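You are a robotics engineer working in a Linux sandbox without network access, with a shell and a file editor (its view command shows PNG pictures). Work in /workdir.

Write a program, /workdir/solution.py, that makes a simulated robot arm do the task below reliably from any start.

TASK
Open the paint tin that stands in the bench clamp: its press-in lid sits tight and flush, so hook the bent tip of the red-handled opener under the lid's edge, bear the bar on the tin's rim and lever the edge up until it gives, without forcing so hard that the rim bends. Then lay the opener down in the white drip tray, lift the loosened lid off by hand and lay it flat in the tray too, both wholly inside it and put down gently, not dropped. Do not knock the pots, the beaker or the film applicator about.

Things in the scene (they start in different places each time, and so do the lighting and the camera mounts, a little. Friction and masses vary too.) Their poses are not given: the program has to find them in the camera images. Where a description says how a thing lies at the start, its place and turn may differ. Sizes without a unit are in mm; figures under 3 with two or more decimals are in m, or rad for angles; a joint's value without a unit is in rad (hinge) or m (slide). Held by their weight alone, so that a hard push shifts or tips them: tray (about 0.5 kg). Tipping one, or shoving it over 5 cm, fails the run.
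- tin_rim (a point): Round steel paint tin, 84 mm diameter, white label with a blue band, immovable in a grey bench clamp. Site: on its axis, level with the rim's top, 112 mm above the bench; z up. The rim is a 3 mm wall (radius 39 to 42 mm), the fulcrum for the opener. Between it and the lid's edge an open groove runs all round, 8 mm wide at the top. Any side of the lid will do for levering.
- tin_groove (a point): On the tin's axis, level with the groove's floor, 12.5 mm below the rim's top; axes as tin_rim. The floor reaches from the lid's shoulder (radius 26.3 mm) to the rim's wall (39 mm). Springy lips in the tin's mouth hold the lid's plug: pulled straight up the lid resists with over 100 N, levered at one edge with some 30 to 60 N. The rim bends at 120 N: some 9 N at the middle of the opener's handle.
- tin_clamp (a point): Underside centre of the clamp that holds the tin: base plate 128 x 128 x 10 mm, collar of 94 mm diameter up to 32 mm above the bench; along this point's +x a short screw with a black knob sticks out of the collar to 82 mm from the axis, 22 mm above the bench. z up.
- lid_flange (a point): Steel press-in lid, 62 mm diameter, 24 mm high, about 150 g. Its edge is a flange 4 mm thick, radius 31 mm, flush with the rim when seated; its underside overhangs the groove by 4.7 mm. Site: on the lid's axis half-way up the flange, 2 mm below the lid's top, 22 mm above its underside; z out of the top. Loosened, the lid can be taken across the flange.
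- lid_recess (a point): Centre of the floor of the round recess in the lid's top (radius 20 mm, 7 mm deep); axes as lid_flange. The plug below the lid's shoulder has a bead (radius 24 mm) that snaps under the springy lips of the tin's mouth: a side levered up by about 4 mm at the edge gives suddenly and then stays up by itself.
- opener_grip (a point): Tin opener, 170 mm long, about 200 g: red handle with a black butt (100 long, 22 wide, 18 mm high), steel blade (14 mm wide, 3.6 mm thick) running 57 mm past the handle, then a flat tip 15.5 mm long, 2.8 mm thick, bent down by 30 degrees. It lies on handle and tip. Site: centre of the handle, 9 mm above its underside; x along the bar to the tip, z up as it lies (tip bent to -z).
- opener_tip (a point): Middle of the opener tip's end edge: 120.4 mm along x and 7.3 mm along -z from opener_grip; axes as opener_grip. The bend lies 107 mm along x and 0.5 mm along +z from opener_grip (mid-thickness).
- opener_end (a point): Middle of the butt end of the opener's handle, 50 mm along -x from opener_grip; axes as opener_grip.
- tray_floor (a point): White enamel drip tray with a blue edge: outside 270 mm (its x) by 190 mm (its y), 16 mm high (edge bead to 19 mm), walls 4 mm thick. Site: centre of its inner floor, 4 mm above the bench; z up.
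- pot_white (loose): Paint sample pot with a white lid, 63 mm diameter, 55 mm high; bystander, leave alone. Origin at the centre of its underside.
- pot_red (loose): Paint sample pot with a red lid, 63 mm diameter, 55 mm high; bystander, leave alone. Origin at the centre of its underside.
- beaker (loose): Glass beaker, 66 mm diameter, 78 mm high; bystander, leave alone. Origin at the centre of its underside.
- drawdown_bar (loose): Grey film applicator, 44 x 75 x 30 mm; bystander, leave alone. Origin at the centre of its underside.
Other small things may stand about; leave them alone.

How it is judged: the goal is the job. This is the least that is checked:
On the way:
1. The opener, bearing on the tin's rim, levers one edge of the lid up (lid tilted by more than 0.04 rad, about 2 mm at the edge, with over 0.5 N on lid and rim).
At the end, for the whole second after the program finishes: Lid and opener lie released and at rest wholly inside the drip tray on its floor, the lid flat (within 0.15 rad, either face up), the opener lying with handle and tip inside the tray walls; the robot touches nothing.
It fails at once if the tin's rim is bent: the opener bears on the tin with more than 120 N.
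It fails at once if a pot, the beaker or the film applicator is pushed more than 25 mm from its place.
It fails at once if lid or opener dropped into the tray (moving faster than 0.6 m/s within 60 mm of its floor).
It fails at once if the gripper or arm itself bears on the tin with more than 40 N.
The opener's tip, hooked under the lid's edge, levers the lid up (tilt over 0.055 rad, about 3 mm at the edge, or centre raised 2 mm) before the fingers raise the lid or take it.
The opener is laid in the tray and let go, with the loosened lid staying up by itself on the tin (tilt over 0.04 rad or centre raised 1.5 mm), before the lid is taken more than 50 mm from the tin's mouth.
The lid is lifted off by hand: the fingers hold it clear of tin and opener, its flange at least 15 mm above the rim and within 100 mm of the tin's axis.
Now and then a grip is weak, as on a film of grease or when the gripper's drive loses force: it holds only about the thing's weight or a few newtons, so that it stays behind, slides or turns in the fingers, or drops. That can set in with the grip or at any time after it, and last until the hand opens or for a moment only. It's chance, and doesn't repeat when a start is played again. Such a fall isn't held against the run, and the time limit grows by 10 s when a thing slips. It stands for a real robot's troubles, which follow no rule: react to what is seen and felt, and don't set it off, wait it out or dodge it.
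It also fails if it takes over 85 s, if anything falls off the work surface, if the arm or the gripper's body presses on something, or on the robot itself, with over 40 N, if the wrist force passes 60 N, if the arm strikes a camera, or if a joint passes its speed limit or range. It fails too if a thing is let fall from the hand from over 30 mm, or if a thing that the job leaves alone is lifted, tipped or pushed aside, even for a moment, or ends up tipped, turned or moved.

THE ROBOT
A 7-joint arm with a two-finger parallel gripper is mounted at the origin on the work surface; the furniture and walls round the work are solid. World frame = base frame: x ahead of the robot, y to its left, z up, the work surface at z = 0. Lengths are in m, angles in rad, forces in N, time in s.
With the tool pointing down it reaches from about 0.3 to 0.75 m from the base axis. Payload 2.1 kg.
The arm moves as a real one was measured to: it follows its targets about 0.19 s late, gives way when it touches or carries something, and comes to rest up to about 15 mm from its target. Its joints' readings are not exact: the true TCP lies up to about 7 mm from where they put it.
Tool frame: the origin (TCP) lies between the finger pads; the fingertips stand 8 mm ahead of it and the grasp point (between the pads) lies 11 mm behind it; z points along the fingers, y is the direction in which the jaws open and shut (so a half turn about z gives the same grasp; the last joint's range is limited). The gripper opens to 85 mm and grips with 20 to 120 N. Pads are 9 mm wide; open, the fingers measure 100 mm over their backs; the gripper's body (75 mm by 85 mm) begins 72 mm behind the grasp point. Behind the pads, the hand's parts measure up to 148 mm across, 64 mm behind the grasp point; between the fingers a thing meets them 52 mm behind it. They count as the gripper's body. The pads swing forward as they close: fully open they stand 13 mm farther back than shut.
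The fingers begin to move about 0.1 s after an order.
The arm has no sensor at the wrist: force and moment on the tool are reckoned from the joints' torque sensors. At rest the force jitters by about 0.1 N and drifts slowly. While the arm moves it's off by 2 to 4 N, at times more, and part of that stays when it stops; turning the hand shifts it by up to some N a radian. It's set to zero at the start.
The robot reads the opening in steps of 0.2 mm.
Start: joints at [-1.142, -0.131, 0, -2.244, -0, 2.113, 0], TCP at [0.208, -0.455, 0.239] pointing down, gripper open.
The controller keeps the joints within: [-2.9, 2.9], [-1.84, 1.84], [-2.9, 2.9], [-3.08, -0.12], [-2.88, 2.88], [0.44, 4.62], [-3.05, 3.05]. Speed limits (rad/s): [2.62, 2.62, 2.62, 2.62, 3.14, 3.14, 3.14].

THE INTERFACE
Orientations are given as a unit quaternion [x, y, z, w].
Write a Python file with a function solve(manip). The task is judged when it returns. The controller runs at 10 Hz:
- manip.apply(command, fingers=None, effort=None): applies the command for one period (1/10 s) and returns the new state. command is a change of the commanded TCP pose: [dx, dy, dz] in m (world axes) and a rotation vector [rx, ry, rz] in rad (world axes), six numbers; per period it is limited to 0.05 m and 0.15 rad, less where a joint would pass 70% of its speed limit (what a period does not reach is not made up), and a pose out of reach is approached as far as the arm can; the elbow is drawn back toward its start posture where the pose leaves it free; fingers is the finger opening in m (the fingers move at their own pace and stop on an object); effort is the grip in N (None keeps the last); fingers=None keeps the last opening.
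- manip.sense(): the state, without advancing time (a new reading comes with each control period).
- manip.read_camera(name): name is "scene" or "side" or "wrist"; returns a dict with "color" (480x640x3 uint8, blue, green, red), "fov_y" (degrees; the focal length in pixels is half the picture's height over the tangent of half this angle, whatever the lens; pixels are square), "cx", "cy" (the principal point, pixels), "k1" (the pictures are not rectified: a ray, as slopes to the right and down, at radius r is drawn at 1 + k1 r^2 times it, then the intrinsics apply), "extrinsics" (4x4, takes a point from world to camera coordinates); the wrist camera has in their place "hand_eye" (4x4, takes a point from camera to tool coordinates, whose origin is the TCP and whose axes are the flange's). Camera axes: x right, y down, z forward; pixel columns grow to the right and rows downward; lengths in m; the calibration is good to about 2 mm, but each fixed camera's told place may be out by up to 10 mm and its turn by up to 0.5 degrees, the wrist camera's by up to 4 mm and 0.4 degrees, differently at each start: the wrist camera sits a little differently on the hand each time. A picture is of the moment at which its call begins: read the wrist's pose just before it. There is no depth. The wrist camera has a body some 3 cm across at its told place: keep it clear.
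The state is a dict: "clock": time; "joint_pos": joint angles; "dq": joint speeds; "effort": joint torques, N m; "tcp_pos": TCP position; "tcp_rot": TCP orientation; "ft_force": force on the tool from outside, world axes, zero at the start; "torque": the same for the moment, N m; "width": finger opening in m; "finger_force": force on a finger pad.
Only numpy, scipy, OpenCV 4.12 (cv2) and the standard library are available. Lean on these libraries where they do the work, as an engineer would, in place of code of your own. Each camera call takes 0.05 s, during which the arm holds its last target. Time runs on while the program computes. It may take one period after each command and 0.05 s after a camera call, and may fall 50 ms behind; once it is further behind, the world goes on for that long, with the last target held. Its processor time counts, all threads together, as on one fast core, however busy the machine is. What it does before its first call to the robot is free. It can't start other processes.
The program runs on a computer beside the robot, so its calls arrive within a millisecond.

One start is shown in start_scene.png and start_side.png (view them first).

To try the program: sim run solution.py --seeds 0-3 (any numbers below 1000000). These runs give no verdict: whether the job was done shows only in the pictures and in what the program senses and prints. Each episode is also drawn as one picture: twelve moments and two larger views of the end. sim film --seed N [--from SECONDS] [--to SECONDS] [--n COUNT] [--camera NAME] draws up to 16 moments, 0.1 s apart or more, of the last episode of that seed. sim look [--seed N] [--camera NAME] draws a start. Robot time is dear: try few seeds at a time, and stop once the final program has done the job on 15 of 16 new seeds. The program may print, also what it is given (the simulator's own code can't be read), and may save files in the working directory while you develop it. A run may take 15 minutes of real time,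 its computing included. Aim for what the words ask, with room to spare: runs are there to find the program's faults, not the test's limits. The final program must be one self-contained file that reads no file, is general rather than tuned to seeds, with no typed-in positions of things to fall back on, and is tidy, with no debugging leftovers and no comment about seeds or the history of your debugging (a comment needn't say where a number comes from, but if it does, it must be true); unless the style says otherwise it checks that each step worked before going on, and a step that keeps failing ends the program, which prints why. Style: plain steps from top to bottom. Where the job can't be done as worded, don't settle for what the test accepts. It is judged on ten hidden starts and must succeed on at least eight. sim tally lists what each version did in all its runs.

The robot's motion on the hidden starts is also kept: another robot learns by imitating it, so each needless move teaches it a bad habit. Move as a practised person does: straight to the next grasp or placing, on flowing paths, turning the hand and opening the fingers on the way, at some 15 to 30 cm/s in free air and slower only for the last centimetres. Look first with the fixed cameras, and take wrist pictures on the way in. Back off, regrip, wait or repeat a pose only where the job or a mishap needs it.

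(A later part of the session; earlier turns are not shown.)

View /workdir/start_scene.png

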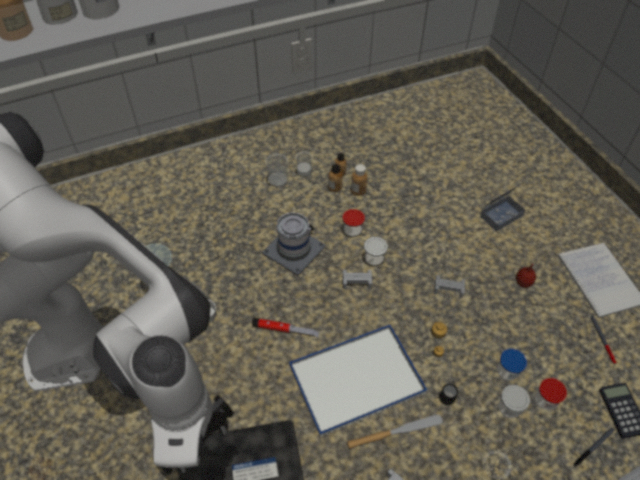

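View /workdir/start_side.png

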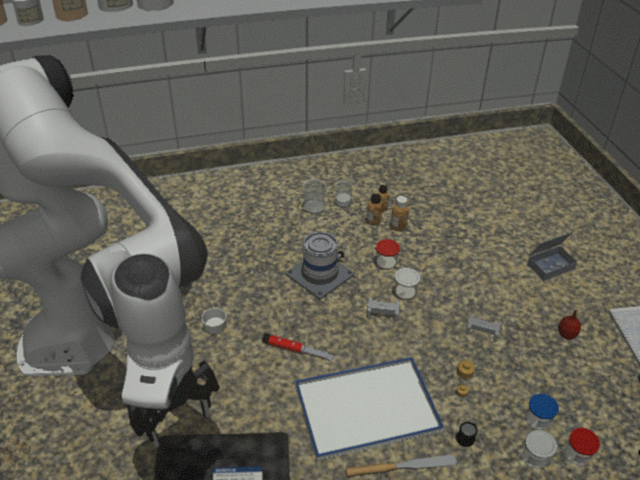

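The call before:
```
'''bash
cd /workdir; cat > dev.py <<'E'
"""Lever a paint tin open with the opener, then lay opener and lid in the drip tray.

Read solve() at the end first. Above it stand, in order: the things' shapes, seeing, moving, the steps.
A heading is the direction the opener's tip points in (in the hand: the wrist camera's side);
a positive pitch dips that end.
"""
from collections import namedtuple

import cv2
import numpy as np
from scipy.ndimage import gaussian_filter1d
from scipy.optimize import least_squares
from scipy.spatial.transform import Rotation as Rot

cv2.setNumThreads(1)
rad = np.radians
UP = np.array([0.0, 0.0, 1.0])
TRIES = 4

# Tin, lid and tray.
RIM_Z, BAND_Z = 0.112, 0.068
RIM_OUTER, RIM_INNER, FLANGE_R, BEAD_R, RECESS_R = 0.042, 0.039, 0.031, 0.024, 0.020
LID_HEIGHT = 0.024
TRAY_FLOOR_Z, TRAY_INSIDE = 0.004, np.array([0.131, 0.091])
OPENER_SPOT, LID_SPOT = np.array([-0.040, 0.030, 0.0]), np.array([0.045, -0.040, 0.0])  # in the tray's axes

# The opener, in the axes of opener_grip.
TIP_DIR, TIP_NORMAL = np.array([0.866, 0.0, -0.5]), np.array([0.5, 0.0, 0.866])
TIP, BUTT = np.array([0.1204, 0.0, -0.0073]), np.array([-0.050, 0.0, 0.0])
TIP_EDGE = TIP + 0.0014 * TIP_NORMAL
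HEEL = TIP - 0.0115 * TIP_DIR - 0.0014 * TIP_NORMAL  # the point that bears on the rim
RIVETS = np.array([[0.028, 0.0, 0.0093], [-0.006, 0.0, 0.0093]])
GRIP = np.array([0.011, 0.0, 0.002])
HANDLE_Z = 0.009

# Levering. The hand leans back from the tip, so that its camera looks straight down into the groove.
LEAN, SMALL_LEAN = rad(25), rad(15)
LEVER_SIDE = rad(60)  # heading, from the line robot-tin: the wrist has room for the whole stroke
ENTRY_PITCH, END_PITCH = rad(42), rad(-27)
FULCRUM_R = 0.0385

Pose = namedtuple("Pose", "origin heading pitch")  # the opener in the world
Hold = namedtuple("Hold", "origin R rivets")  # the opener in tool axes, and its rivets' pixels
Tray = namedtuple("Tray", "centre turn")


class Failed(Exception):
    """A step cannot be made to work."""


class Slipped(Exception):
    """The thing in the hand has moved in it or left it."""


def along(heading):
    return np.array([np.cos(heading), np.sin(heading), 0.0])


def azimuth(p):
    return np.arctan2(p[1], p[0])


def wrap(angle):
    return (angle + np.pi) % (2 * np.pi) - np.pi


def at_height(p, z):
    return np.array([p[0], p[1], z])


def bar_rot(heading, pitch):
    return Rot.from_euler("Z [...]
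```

```text
seed 5: ran (41.0 s)
  peaks (forces smoothed over 0.04 s; joint_speed as a share of its limit): {'wrist_N': 6.68, 'joint_speed': 0.66}
  printed:
       survey [0.56 0.15 0.11] Tray(centre=array([ 0.57, -0.26,  0.  ]), turn=0.14194269109667013) Pose(origin=array([ 0.55, -0.07,  0.01]), heading=1.684626889161772, pitch=0.0)
       mount [ 2.52  1.77 -0.79] 0.3838553235547124
       opener 2.2 Pose(origin=array([ 0.55, -0.08,  0.01]), heading=1.7023734206193764, pitch=0.0) [ 3.04  2.92  0.08  2.36 -0.7  -0.25]
       opener 2.85 Pose(origin=array([ 0.55, -0.08,  0.01]), heading=1.7006455867100148, pitch=0.0) [ 0.61 -1.06 -0.15  2.23 -2.89 -4.01]
       closed 3.85 0.017278 101.52231060870065 [-2.28  0.44 -1.1   2.86  3.   -1.44]
       shift [ 0.07  0.   -0.06 -0.08]
       shift [ 0.06  0.01  0.02 -0.05]
       shift [ 0.1  -0.04  0.1  -0.05]
       held [-9.74  0.42 -2.78] [ 0.36 -0.36]
       shift [ 0.17 -0.18  0.12 -0.2 ]
       tin [559.62 145.22 108.5 ] [-1.99  6.54 -3.5 ] [68, 56, 24] 120
       shift [ 0.18 -0.13  0.13 -0.22]
       tin [562.69 146.03 111.15] [3.07 0.82 2.65] [64, 52, 46] 158
       touch 8.15 200.3/-0.7/-3.6 198.9/-1.5/-3.5 196.6/-2.1/-3.3 193.6/-2.1/-3.3 190.2/-1.9/-2.8 186.9/-1.4/-3.9 184.1/-1.1/-2.8 182.3/-1.2/-2.4 181.1/-2.0/-0.0
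       tip 8.15 [-34.51  -0.46 -10.95] heel [-39.47  -0.62  -0.48]
       lever 56.3 [1.   3.31 0.6 ] [ 4.06 -0.52  0.75]
       shift [ 0.16 -0.05  0.12 -0.07]
       lever 37.2 [-0.31  5.35  4.5 ] [ 2.89 -3.53 -2.07]
       shift [ 0.04 -0.23  0.05 -0.09]
       lever 18.7 [-2.9   3.74  1.5 ] [ 1.52 -4.55 -0.81]
       shift [0.09 0.06 0.07 0.07]
       lever 5.0 [-3.24  1.82  0.33] [ 2.35 -5.64 -2.26]
       shift [0.08 0.04 0.05 0.11]
       lift 0.53 40 34 0.31062927056730094
    the lid did not stay up
       shift [ 0.18 -0.09  0.15 -0.16]
       tin [562.17 146.06 111.21] [-0.52  0.03  0.06] [67, 53, 45] 159
       shift [ 0.19 -0.15  0.16 -0.19]
       tin [562.61 146.08 111.49] [0.44 0.02 0.28] [55, 48, 45] 144
       touch 16.9 200.9/-1.0/-2.7 199.2/-1.8/-1.5 196.1/-1.9/-1.0
       tip 16.9 [-36.2    0.02   3.8 ] heel [-41.17  -0.16  14.26]
    the tip missed the groove
       shift [ 0.17 -0.14  0.14 -0.19]
       tin [562.54 146.19 111.32] [-0.07  0.11 -0.17] [52, 46, 44] 140
       shift [ 0.17 -0.15  0.15 -0.19]
       tin [562.56 146.16 111.49] [ 0.02 -0.02  0.17] [51, 46, 44] 138
       touch 20.2 201.1/-1.4/-1.6 199.3/-2.0/-1.7 196.2/-2.0/-2.6 194.2/-1.4/1.6
       tip 20.2 [-38.89  -1.38   1.52] heel [-43.82  -1.47  12.  ]
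    the tip missed the groove
       shift [ 0.16 -0.16  0.14 -0.18]
       tin [562.53 146.16 111.34] [-0.03  0.   -0.15] [52, 46, 44] 139
       shift [ 0.16 -0.15  0.14 -0.19]
       tin [562.57 146.19 111.56] [0.04 0.02 0.22] [53, 47, 44] 143
       touch 24.0 201.2/-1.3/-2.4 199.6/-1.9/-2.0 196.7/-2.3/-0.9 193.1/-1.8/-1.6 189.8/-1.0/-2.6 187.3/-0.5/-2.3 185.3/-1.1/-2.3 182.8/-1.9/-1.8 181.0/-2.1/0.2
       tip 24.0 [-33.82  -1.45 -11.4 ] heel [-38.8   -1.6   -0.94]
       lever 56.3 [0.95 3.3  0.62] [ 4.45 -0.67 -2.33]
       shift [ 0.16 -0.05  0.12 -0.07]
       lever 37.2 [-0.34  5.37  4.56] [ 1.23 -2.68 -0.71]
       shift [ 0.12 -0.23  0.04 -0.12]
       lever 18.6 [-3.19  3.64  1.94] [ 2.66 -4.05 -0.63]
       shift [0.1  0.06 0.08 0.07]
       lever 5.0 [-3.02  1.92  0.31] [ 3.26 -5.74 -1.78]
       shift [0.08 0.05 0.05 0.1 ]
       lift 0.80 40 34 0.31874175392009213
    the lid did not stay up
       shift [ 0.18 -0.08  0.15 -0.16]
       tin [562.16 146.1  111.29] [-0.4  -0.09 -0.27] [67, 53, 45] 158
       shift [ 0.19 -0.15  0.15 -0.2 ]
       tin [562.61 146.1  111.55] [0.44 0.01 0.26] [55, 48, 45] 145
       touch 33.35 201.0/-1.0/-2.0 199.3/-1.8/-2.3 196.2/-2.0/-2.9 192.7/-1.3/-3.8 189.8/-0.5/-3.9 187.5/-0.5/-2.7 185.1/-1.3/-2.7 182.2/-1.8/-2.3 180.5/-1.5/-0.1
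       tip 33.35 [-34.12  -0.58 -11.52] heel [-39.15  -0.74  -1.08]
       lever 56.3 [1.04 3.27 0.66] [ 3.34  0.06 -0.95]
       shift [ 0.16 -0.06  0.12 -0.05]
       lever 37.2 [-0.27  5.32  4.55] [ 1.87 -3.4  -2.39]
       shift [ 0.15 -0.23  0.05 -0.11]
       lever 18.6 [-3.16  3.67  1.96] [ 2.12 -4.61 -0.86]
       shift [0.09 0.06 0.08 0.07]
       lever 5.0 [-3.1   1.85  0.41] [ 2.75 -6.1  -1.19]
       shift [0.07 0.04 0.05 0.12]
       lift 0.55 40 34 0.28602109968024064
    the lid did not stay up
    stopped: the lid does not stay up
    log 55675
seed 1: ran (43.15 s)
  peaks (forces smoothed over 0.04 s; joint_speed as a share of its limit): {'wrist_N': 43.89, 'joint_speed': 0.5}
  printed:
       survey [0.67 0.11 0.11] Tray(centre=array([ 0.62, -0.3 ,  0.  ]), turn=-0.022844862146808254) Pose(origin=array([ 0.61, -0.02,  0.01]), heading=4.8480369157379295, pitch=0.0)
       mount [-2.01 -1.87  1.58] 0.1653987711803211
       opener 2.9 None [ 1.9   5.46  0.3  -6.36  1.84 14.77]
       opener 4.1 Pose(origin=array([ 0.61, -0.03,  0.01]), heading=4.890435779239356, pitch=0.0) [-2.47  0.39 -3.22  9.42  8.01  0.46]
       closed 5.1 0.017115000000000002 100.20460246538278 [-1.1   0.71 -0.64  7.68  2.15 -2.27]
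       shift [ 0.   -0.1   0.   -0.08]
       shift [-0.06 -0.11  0.01 -0.06]
       shift [-0.02 -0.09 -0.06 -0.09]
       held [-12.05   0.25  -3.43] [ 0.04 -1.15]
       shift [-0.3  -0.34 -0.4  -0.3 ]
       tin [664.61 115.36 111.12] [-4.97  5.75 -0.88] [72, 54, 48] 163
       shift [-0.21 -0.32 -0.39 -0.31]
       tin [664.81 115.62 112.03] [0.21 0.25 0.91] [58, 48, 44] 130
       touch 12.5 199.7/-0.4/-1.5 198.2/-1.3/-1.9 195.4/-1.7/-1.4 192.0/-1.3/-1.6 188.7/-0.6/-0.9 185.6/-0.2/-1.2 182.9/-0.1/1.1 181.7/-0.3/2.5 181.5/-1.8/3.7
       tip 12.5 [-32.76   0.64 -10.77] heel [-37.65   0.61  -0.27]
       lever 57.3 [ 1.2   1.42 -1.14] [-2.25  1.38 -2.47]
       shift [-0.38 -0.14 -0.37 -0.19]
       lever 38.3 [1.53 2.38 0.12] [-3.56 -1.14 -3.62]
       shift [-0.38 -0.12 -0.44 -0.16]
       lever 19.7 [ 0.29  1.7  -1.39] [-3.34 -2.24 -4.26]
       shift [-0.4   0.09 -0.5   0.1 ]
       lever 6.1 [ 0.61  2.52 -1.63] [-4.75 -1.85 -7.78]
       shift [-0.45  0.11 -0.4   0.19]
       lift 9.35 40 34 0.23483385757002045
       shift [-0.42  0.04 -0.39  0.13]
       touch 19.7 15.8/0.4/-5.5 11.8/0.8/-4.8 10.7/1.4/-3.2 10.6/0.0/-1.2 10.8/-2.5/0.7
       laid [[ 80.92  50.89   5.61]
     [-86.94  21.57  12.91]]
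       lid [668.81 118.62 115.03] [4. 3. 0.] 0.57
       touch 23.7 118.4/2.8/0.6 115.4/2.8/-0.0 114.3/2.0/4.7 114.2/0.4/7.2 114.0/-2.4/10.6
       closed 24.3 0.025102 6.094805610587701 [ 14.09  -6.48  -0.93   3.49 -31.61  -9.19]
    the lid slipped: the fingers got no firm hold
       lid [680.81 101.62 115.03] [ 16. -14.   0.] 0.25
       lid [666.81 114.62 115.03] [ 2. -1.  0.] 0.58
       touch 28.0 117.9/4.6/-0.4 116.4/3.3/0.6 115.0/1.1/1.2 114.3/-0.3/7.7 114.3/-2.6/7.5
       closed 28.6 0.025102 5.4927846410282655 [-13.98   6.29  -7.27  -0.82  38.51   9.06]
    the lid slipped: the fingers got no firm hold
       lid [668.81 114.62 115.03] [ 4. -1.  0.] 0.61
       touch 31.95 119.1/2.3/0.0 115.2/2.1/0.5 114.6/2.3/4.1 114.5/0.1/5.0 114.3/-2.8/8.0
       closed 32.55 0.025102 6.529448367655277 [ 15.6   -7.08  -1.58   4.06 -35.6  -10.37]
    the lid slipped: the fingers got no firm hold
       lid [670.81 112.62 115.03] [ 6. -3.  0.] 0.58
       touch 36.0 119.0/2.7/-0.5 115.4/2.2/0.4 114.6/2.0/4.8 114.5/0.1/6.2 114.4/-2.8/9.1
       closed 36.6 0.025428 15.826851351666846 [ 14.18  -9.38  -3.48  -0.97 -32.1  -14.64]
    the lid slipped: the fingers got no firm hold
       lid [667.81 116.62 115.03] [3. 1. 0.] 0.54
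       touch 40.05 118.7/3.2/0.3 115.5/2.5/-0.3 114.6/1.9/3.2 114.6/0.1/4.5 114.4/-2.8/8.1
       closed 40.65 0.025102 5.6577554308387334 [-12.78   6.64  -7.37  -0.44  35.38   9.45]
    the lid slipped: the fingers got no firm hold
    stopped: the lid could not be brought to the tray
    log 60649
seed 2: ran (30.35 s)
  peaks (forces smoothed over 0.04 s; joint_speed as a share of its limit): {'wrist_N': 47.08, 'joint_speed': 0.57}
  printed:
       survey [0.67 0.16 0.11] Tray(centre=array([ 0.56, -0.17,  0.  ]), turn=0.05982156807509509) Pose(origin=array([0.47, 0.04, 0.01]), heading=0.663754552182553, pitch=0.0)
       mount [-4.06  1.21 -0.95] 0.8712059179187577
       opener 2.3 Pose(origin=array([0.47, 0.02, 0.01]), heading=0.682146741756566, pitch=0.0) [ 2.01  3.94 -5.39  3.87 12.11 -2.76]
       opener 2.95 Pose(origin=array([0.47, 0.02, 0.01]), heading=0.6850986623122498, pitch=0.0) [-0.28 -4.93 -1.43 -7.81 -3.68 -2.39]
       closed 3.95 0.017278 99.92060156131913 [-1.42  3.45  0.36  6.67  1.44  2.72]
       shift [-0.06 -0.02 -0.07 -0.1 ]
       shift [-0.04 -0.04 -0.02 -0.08]
       shift [-0.04 -0.16 -0.01 -0.16]
       held [-8.28  0.04 -1.36] [ 1.28 -1.01]
       shift [ 0.04 -0.23  0.09 -0.38]
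       tin [666.76 149.63 112.08] [1.01 2.17 0.08] [70, 47, 42] 135
       shift [-0.02 -0.35 -0.07 -0.48]
       tin [668.08 148.3  111.04] [ 1.31 -1.32 -1.04] [72, 42, 47] 141
       touch 8.45 198.0/1.8/-1.7 197.5/0.6/-1.0 196.4/-0.8/-1.9 193.1/-2.1/-1.6 188.7/-1.6/-1.1 185.0/-0.1/-0.7 183.3/0.6/0.9 183.3/-0.6/1.5 182.7/-3.3/3.2
       tip 8.45 [-34.45   0.33  -9.52] heel [-39.35   0.19   0.98]
       lever 56.1 [ 2.07  5.3  -1.74] [ 0.04 -1.03  0.35]
       shift [-0.   -0.22 -0.28 -0.18]
       lever 37.2 [1.78 6.77 0.32] [ 0.16 -1.95 -3.45]
       shift [-0.04 -0.25 -0.2  -0.24]
       lever 18.4 [ 0.78  3.69 -1.17] [ 0.58 -2.73 -2.99]
       shift [-0.06  0.06 -0.13 -0.01]
       lever 4.8 [ 0.25  5.36 -1.18] [-1.39 -0.96 -3.19]
       shift [-0.11  0.08 -0.15  0.01]
       lift 9.11 40 34 0.1524624144066955
       shift [-0.03 -0.01 -0.13 -0.06]
       touch 15.25 18.3/1.6/-4.0 13.6/2.5/-2.8 13.7/1.9/8.8 13.9/-0.6/6.5 14.1/-3.5/7.7
       laid [[ 77.25  50.72   7.63]
     [-89.83  17.27  14.93]]
       lid [671.08 152.3  114.04] [3. 4. 0.] 0.76
       touch 19.05 115.5/4.7/0.3 113.2/4.7/7.8 113.1/3.3/8.2 113.0/0.6/11.1 113.0/-2.3/12.7
       closed 19.65 0.025102 5.571300938318018 [-14.54   7.96  -5.63  -7.64  50.93  14.27]
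    the lid slipped: the fingers got no firm hold
       lid [670.08 148.3  114.04] [2. 0. 0.] 0.5
       touch 23.1 118.5/-3.0/1.1 115.2/1.7/3.0 114.3/1.2/3.9 114.0/-0.6/10.0 114.0/-3.3/11.0
       closed 23.7 0.025102 6.063986206991103 [-11.6    9.14  -7.31  -2.54  43.03  13.66]
    the lid slipped: the fingers got no firm hold
       lid [667.08 150.3  114.04] [-1.  2.  0.] 0.5
       no touch 27.45 122.7/0.3/0.0 115.4/-2.5/-0.2 107.8/1.1/1.8 103.4/5.9/0.3 102.6/7.3/0.5 102.4/5.2/0.5 101.9/2.7/4.0 101.9/1.1/4.3 101.9/-0.4/4.9
       closed 27.85 0.063733 86.07599469945853 [ 6.18  1.81 -3.26 -3.93 -5.47 12.38]
    stopped: the lid is still stuck in the tin
    log 32153
seed 1 drawn, picture: /workdir/pics/film_26_1.png
seed 2 drawn, picture: /workdir/pics/film_26_2.png
seed 5 drawn, picture: /workdir/pics/film_26_5.png
3 run
```

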